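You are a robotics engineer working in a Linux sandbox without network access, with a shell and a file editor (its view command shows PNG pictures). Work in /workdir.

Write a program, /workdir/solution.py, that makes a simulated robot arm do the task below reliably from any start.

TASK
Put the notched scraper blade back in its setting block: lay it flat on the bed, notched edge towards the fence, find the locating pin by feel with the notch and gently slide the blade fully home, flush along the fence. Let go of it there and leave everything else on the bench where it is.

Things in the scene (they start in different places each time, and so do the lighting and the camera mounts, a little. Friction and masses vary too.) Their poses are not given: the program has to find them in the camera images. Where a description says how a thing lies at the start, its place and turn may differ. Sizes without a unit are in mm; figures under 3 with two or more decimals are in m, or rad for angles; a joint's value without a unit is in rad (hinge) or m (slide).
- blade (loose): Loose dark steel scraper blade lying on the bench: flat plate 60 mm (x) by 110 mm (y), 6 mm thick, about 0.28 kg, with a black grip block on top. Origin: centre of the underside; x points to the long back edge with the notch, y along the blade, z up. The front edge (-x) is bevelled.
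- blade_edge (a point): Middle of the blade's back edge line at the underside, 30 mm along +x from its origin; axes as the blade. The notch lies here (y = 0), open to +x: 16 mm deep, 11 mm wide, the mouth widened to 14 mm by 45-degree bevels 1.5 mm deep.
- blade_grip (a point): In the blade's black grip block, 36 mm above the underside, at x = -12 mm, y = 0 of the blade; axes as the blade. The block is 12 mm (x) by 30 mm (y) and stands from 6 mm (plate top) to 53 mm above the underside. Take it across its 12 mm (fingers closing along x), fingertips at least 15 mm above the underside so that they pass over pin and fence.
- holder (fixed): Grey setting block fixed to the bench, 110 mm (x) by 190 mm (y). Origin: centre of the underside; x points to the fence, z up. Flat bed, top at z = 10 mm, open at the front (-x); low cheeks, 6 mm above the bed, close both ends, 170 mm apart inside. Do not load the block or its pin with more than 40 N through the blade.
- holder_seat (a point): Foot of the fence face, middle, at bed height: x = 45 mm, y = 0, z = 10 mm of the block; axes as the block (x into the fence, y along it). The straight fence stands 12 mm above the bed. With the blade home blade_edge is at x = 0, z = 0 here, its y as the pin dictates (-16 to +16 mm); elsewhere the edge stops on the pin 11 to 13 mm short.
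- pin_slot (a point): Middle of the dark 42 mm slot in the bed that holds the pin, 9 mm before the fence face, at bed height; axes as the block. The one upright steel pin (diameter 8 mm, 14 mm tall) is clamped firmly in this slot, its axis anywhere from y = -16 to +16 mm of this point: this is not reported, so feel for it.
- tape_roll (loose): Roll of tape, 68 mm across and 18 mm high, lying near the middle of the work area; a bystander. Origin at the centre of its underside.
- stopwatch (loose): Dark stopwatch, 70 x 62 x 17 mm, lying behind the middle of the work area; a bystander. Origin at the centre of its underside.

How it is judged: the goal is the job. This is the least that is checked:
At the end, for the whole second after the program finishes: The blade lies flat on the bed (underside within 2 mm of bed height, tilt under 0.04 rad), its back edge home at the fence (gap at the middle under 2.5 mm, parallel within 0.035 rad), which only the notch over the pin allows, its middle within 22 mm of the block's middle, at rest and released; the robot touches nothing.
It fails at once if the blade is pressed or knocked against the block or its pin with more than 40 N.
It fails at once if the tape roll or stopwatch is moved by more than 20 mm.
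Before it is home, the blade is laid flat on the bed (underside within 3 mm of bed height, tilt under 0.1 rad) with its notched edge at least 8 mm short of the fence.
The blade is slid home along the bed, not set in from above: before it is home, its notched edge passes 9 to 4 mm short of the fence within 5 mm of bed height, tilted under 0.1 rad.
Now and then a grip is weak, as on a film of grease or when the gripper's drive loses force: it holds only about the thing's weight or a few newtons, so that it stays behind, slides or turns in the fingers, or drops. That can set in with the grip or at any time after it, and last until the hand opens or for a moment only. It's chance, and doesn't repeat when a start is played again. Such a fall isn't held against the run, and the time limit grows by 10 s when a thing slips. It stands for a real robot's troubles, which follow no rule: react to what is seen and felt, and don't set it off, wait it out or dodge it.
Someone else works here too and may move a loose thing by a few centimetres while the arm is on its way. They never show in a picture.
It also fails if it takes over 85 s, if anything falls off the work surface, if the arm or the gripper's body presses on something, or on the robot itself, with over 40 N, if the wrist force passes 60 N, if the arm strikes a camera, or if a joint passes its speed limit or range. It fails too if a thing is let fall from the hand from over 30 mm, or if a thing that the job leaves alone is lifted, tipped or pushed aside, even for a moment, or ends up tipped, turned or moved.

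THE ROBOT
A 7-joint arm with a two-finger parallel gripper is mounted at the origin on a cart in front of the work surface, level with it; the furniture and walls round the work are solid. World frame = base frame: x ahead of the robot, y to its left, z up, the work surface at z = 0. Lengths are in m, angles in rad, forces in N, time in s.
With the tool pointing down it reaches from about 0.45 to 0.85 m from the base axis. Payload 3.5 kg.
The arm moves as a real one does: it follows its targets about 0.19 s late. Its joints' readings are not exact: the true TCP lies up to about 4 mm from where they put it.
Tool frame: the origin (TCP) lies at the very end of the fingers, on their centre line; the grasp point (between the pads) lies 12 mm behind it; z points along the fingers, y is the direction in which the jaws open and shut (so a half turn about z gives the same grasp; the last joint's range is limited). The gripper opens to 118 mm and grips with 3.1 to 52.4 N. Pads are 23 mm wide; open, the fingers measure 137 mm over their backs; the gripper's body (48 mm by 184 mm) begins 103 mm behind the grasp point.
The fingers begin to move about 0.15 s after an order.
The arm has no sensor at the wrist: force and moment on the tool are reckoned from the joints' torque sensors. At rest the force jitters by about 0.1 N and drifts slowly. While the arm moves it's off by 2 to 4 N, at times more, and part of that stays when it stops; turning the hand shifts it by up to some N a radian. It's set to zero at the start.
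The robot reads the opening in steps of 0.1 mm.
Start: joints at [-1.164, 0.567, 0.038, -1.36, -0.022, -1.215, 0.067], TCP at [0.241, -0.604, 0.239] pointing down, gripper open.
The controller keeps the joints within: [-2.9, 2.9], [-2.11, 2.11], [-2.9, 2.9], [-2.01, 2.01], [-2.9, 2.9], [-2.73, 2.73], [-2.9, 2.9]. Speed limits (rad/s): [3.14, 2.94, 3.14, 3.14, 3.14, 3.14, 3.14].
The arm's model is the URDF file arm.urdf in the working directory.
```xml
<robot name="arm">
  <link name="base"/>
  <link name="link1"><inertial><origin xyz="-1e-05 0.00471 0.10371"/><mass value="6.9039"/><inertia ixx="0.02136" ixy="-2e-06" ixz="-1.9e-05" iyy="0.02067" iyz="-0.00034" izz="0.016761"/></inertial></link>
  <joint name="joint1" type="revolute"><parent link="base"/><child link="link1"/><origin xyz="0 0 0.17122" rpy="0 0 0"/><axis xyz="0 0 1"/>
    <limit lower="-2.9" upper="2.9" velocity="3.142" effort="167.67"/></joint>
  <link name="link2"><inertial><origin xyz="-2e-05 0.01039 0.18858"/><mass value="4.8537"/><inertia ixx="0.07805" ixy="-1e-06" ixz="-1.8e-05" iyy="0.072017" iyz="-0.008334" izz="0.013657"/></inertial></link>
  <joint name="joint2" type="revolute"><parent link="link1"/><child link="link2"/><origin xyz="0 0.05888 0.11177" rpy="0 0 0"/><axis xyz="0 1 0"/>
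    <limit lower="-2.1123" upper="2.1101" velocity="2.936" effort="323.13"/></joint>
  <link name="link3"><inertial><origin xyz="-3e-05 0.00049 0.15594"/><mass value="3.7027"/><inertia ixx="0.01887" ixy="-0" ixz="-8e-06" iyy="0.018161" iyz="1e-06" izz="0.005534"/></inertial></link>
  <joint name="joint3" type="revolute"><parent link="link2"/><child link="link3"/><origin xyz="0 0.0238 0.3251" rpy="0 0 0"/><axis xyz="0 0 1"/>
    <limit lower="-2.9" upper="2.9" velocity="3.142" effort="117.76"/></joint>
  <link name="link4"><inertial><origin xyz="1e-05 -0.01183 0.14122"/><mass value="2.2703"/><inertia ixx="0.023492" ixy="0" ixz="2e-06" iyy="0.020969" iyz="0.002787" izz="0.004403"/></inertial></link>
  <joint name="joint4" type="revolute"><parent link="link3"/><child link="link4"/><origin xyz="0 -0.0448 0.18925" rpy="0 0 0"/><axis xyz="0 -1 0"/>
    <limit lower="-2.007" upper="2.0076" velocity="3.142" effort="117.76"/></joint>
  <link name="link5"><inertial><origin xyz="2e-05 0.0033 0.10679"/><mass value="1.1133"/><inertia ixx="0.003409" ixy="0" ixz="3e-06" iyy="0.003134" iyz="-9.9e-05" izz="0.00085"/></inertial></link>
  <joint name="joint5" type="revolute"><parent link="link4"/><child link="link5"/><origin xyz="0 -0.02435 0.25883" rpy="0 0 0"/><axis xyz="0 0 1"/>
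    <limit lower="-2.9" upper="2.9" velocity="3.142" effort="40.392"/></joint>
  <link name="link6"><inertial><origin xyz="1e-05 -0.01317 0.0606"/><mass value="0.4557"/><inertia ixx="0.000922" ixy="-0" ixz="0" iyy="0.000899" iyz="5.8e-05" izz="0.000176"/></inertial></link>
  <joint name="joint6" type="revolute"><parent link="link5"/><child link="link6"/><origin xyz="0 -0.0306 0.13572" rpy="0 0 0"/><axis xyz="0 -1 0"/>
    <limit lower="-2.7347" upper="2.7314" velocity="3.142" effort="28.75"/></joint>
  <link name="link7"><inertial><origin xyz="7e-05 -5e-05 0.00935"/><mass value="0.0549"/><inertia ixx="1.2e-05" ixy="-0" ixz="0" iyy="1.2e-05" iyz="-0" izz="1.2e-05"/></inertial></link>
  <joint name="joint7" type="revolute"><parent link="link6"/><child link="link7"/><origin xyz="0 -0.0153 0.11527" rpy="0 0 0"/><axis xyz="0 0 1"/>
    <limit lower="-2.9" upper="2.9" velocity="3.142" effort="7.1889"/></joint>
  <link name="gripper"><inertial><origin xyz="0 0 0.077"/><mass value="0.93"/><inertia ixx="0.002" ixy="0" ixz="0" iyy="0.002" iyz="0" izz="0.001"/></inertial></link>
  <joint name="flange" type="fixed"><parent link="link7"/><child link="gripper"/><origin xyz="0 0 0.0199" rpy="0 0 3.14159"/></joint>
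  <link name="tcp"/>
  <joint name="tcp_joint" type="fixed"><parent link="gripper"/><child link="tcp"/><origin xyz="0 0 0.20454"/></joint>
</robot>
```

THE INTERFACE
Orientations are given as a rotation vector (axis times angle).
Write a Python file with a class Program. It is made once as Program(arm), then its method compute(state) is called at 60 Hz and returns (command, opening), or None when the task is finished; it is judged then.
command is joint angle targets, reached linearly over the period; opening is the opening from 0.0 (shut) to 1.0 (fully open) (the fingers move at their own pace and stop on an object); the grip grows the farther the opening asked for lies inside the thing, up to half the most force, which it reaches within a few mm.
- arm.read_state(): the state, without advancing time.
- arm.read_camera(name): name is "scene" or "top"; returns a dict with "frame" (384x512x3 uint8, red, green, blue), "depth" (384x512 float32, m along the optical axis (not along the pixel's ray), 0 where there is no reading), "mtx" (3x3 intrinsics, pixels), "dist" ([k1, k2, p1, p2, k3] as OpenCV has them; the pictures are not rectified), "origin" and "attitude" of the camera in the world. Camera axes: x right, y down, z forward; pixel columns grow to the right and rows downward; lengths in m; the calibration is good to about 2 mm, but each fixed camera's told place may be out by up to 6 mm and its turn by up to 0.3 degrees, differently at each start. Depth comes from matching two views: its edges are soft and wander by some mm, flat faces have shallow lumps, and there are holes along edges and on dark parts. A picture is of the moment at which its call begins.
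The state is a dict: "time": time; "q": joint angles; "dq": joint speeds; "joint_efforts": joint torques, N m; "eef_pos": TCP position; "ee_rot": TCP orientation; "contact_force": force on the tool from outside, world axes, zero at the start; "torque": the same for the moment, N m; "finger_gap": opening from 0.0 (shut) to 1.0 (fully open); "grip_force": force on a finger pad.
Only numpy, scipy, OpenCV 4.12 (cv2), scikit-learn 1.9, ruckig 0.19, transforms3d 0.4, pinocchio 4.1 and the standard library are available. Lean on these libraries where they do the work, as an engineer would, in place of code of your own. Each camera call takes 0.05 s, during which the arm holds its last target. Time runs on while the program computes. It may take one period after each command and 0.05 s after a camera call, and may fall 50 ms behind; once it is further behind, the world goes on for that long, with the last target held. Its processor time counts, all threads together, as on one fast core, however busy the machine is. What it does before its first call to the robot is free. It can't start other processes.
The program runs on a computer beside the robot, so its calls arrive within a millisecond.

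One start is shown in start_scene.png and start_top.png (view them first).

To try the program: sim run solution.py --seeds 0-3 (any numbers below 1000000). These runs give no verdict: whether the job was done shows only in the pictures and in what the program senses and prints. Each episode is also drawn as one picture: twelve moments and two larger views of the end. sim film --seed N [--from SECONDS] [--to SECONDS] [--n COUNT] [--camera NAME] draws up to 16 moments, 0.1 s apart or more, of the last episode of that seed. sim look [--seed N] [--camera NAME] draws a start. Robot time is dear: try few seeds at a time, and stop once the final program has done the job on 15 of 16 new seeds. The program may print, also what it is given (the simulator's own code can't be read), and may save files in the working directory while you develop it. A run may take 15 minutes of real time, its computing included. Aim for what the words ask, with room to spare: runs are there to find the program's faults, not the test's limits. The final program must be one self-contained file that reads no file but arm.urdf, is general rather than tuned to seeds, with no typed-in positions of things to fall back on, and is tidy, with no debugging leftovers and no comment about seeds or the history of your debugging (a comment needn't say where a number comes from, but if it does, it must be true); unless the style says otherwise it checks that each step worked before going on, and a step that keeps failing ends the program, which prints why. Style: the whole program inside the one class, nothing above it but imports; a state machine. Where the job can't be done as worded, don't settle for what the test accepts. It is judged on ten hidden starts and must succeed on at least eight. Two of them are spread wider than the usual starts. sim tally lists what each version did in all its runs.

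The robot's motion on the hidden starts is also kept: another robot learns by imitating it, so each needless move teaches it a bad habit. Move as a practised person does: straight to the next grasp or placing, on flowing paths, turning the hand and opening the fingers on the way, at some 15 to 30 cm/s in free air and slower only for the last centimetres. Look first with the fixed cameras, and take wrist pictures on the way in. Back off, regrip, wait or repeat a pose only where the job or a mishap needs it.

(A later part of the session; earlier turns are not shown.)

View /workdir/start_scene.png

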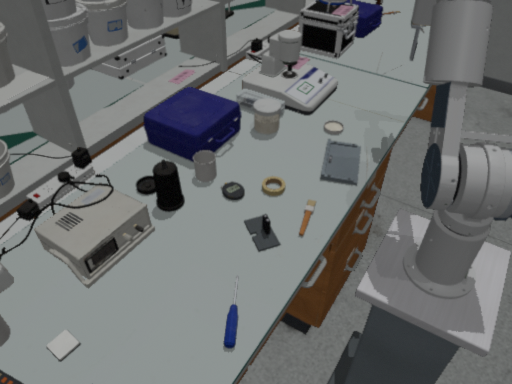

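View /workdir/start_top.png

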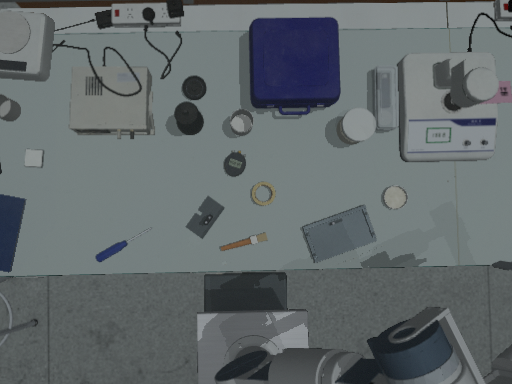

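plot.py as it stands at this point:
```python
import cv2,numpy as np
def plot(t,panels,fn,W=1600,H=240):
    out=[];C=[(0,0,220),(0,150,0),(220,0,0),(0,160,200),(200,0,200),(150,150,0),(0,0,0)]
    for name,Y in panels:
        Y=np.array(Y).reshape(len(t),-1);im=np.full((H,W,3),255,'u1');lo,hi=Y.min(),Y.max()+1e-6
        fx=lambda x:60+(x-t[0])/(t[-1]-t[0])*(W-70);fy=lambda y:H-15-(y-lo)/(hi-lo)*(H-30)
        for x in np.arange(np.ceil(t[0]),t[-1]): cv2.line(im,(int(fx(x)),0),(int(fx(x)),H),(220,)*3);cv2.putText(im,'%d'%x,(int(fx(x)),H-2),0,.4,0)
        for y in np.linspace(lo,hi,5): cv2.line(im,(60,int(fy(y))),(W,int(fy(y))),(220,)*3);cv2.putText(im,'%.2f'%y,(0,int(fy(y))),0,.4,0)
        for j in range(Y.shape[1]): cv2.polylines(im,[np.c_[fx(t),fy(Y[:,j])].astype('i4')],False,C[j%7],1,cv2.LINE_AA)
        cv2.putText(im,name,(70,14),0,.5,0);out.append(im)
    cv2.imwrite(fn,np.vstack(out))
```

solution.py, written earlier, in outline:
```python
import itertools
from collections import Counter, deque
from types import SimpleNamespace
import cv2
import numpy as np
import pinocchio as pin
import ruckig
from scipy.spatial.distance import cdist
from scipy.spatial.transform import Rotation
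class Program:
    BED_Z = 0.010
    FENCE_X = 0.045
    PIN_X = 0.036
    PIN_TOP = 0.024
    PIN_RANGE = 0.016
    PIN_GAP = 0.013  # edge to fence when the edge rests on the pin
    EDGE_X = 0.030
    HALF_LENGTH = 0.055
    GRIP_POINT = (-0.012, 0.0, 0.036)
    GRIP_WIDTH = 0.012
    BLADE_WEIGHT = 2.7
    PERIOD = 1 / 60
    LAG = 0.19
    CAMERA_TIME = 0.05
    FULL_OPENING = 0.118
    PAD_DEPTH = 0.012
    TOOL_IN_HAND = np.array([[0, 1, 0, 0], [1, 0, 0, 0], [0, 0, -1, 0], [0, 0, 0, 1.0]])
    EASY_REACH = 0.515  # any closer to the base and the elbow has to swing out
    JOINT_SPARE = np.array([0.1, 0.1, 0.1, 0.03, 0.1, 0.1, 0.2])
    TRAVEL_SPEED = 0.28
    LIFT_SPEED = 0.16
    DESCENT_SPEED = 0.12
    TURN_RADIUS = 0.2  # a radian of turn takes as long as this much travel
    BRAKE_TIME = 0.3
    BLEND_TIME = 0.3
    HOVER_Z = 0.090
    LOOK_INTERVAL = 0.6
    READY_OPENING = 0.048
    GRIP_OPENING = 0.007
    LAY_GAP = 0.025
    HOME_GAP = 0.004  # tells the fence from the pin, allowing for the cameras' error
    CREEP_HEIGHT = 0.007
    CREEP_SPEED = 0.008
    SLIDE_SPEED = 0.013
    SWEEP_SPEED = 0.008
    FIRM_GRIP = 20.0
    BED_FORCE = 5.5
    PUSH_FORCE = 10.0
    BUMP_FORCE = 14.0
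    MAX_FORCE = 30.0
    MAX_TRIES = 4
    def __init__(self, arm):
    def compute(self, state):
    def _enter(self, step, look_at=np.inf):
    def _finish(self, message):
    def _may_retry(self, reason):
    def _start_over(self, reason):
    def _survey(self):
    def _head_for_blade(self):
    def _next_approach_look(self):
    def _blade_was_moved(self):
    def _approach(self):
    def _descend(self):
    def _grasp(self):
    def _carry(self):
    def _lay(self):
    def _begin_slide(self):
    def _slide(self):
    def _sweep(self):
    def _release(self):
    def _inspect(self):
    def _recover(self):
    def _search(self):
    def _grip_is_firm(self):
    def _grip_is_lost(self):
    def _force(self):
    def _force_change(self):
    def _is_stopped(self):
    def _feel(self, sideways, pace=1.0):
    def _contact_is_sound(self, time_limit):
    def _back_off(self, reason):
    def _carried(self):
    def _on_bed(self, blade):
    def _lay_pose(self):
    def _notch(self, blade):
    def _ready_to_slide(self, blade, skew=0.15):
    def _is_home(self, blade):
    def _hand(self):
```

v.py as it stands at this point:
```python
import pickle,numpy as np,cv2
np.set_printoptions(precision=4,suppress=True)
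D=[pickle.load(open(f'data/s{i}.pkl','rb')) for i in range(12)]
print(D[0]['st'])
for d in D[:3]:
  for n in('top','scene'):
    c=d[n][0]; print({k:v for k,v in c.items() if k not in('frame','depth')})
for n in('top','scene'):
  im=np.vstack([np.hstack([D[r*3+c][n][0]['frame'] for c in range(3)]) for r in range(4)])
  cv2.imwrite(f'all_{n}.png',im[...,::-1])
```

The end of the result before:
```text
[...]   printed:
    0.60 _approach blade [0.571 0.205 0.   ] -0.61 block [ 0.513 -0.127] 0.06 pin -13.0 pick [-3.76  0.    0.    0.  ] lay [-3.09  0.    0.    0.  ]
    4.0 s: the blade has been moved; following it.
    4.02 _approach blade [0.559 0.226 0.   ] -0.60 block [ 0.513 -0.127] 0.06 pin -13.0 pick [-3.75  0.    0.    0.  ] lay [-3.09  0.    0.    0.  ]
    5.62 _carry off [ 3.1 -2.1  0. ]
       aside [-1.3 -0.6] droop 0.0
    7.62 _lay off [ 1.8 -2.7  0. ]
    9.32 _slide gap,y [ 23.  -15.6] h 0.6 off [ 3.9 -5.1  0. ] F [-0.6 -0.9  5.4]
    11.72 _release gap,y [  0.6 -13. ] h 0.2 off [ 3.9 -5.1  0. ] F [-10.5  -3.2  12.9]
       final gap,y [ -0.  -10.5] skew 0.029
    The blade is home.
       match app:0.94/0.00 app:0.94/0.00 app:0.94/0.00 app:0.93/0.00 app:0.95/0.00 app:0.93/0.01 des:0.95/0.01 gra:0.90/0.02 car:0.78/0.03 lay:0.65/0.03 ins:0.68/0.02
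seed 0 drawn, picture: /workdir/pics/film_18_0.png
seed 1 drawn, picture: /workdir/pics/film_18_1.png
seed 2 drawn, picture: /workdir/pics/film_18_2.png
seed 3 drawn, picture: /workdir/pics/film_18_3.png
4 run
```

```bash
cd /workdir; cat > ov.py <<'E'
import pickle,sys,glob,numpy as np,cv2
from solution import Program
from plot import plot
class Arm:
    def __init__(s,i=0): s.d=pickle.load(open(f'data/s{i}.pkl','rb'))
    def read_state(s): return s.d['st']
    def read_camera(s,n): return s.d[n][0]
def load(f):
    L,P,B,ev=pickle.load(open(f,'rb'))
    for _,v,_ in P: v.image=v.image.astype('f4')
    return L,P,B,ev
def draw(V,view,pose,txt,h=36,S=396):
    c=np.round(V._project(view,pose[:3,3])).astype(int);k=S/(2*h)
    f=cv2.getRectSubPix((np.exp(view.image)-8).clip(0,255).astype('u1'),(2*h,2*h),(c[0]-.5,c[1]-.5))
    f=cv2.resize(np.clip(f[...,::-1]*1.7,0,255).astype('u1'),(S,S),interpolation=cv2.INTER_CUBIC)
    p,_,_,w=V._match_edges(view,V.blade_shape,pose,2)
    for q,w in zip((V._project(view,p)-c+h+.5)*k-.5,w): cv2.circle(f,tuple(np.round(q).astype(int)),1,(0,int(255*w),int(255-255*w)),-1)
    cv2.putText(f,txt,(3,14),0,.5,(0,255,255));return f
if __name__=='__main__':
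    V=Program(Arm());T=[]
    for k in sys.argv[1:]:
        L,P,B,ev=load(glob.glob(f'data/run_{k}*')[0])
        T+=[draw(V,v,p,k+n) for n,v,p in P if n not in('_approach','_descend')]
    T+=[T[0]*0]*(-len(T)%4);cv2.imwrite('a.png',np.vstack([np.hstack(T[i:i+4]) for i in range(0,len(T),4)]))
    R=B[:3,:3];t0=[t for t,n in ev if n=='_lay'][-1]+.7;t1=[t for t,n in ev if n in('_inspect','end')][0]+.2
    plot(L[:,0],[('F',L[:,8:11]@R),('dq',L[:,17:24]),('v',np.gradient(L[:,5:8],L[:,0],axis=0)),('gap grip',L[:,14:16].clip(0,[.05,99])*[1e3,1])],'b.png',H=200)
    L=L[(L[:,0]>t0)&(L[:,0]<t1)];c=(L[:,2:5]-L[0,2:5])@R*1e3;m=(L[:,5:8]-L[0,2:5])@R*1e3
    plot(L[:,0],[('F',L[:,8:11]@R)]+[('xyz'[i],np.c_[c[:,i],m[:,i]]) for i in range(3)],'c.png',H=200)
    cv2.imwrite('b.png',np.vstack([cv2.imread('b.png'),cv2.imread('c.png')]))
E
ls data; python ov.py 536 513 391
```

View /workdir/a.png

View /workdir/b.png

```text
probe_391.pkl
probe_536.pkl
run_391_-170.pkl
run_443_292.pkl
run_513_-127.pkl
run_536_155.pkl
s0.pkl
s1.pkl
s10.pkl
s11.pkl
s2.pkl
s3.pkl
s4.pkl
s5.pkl
s6.pkl
s7.pkl
s8.pkl
s9.pkl
```

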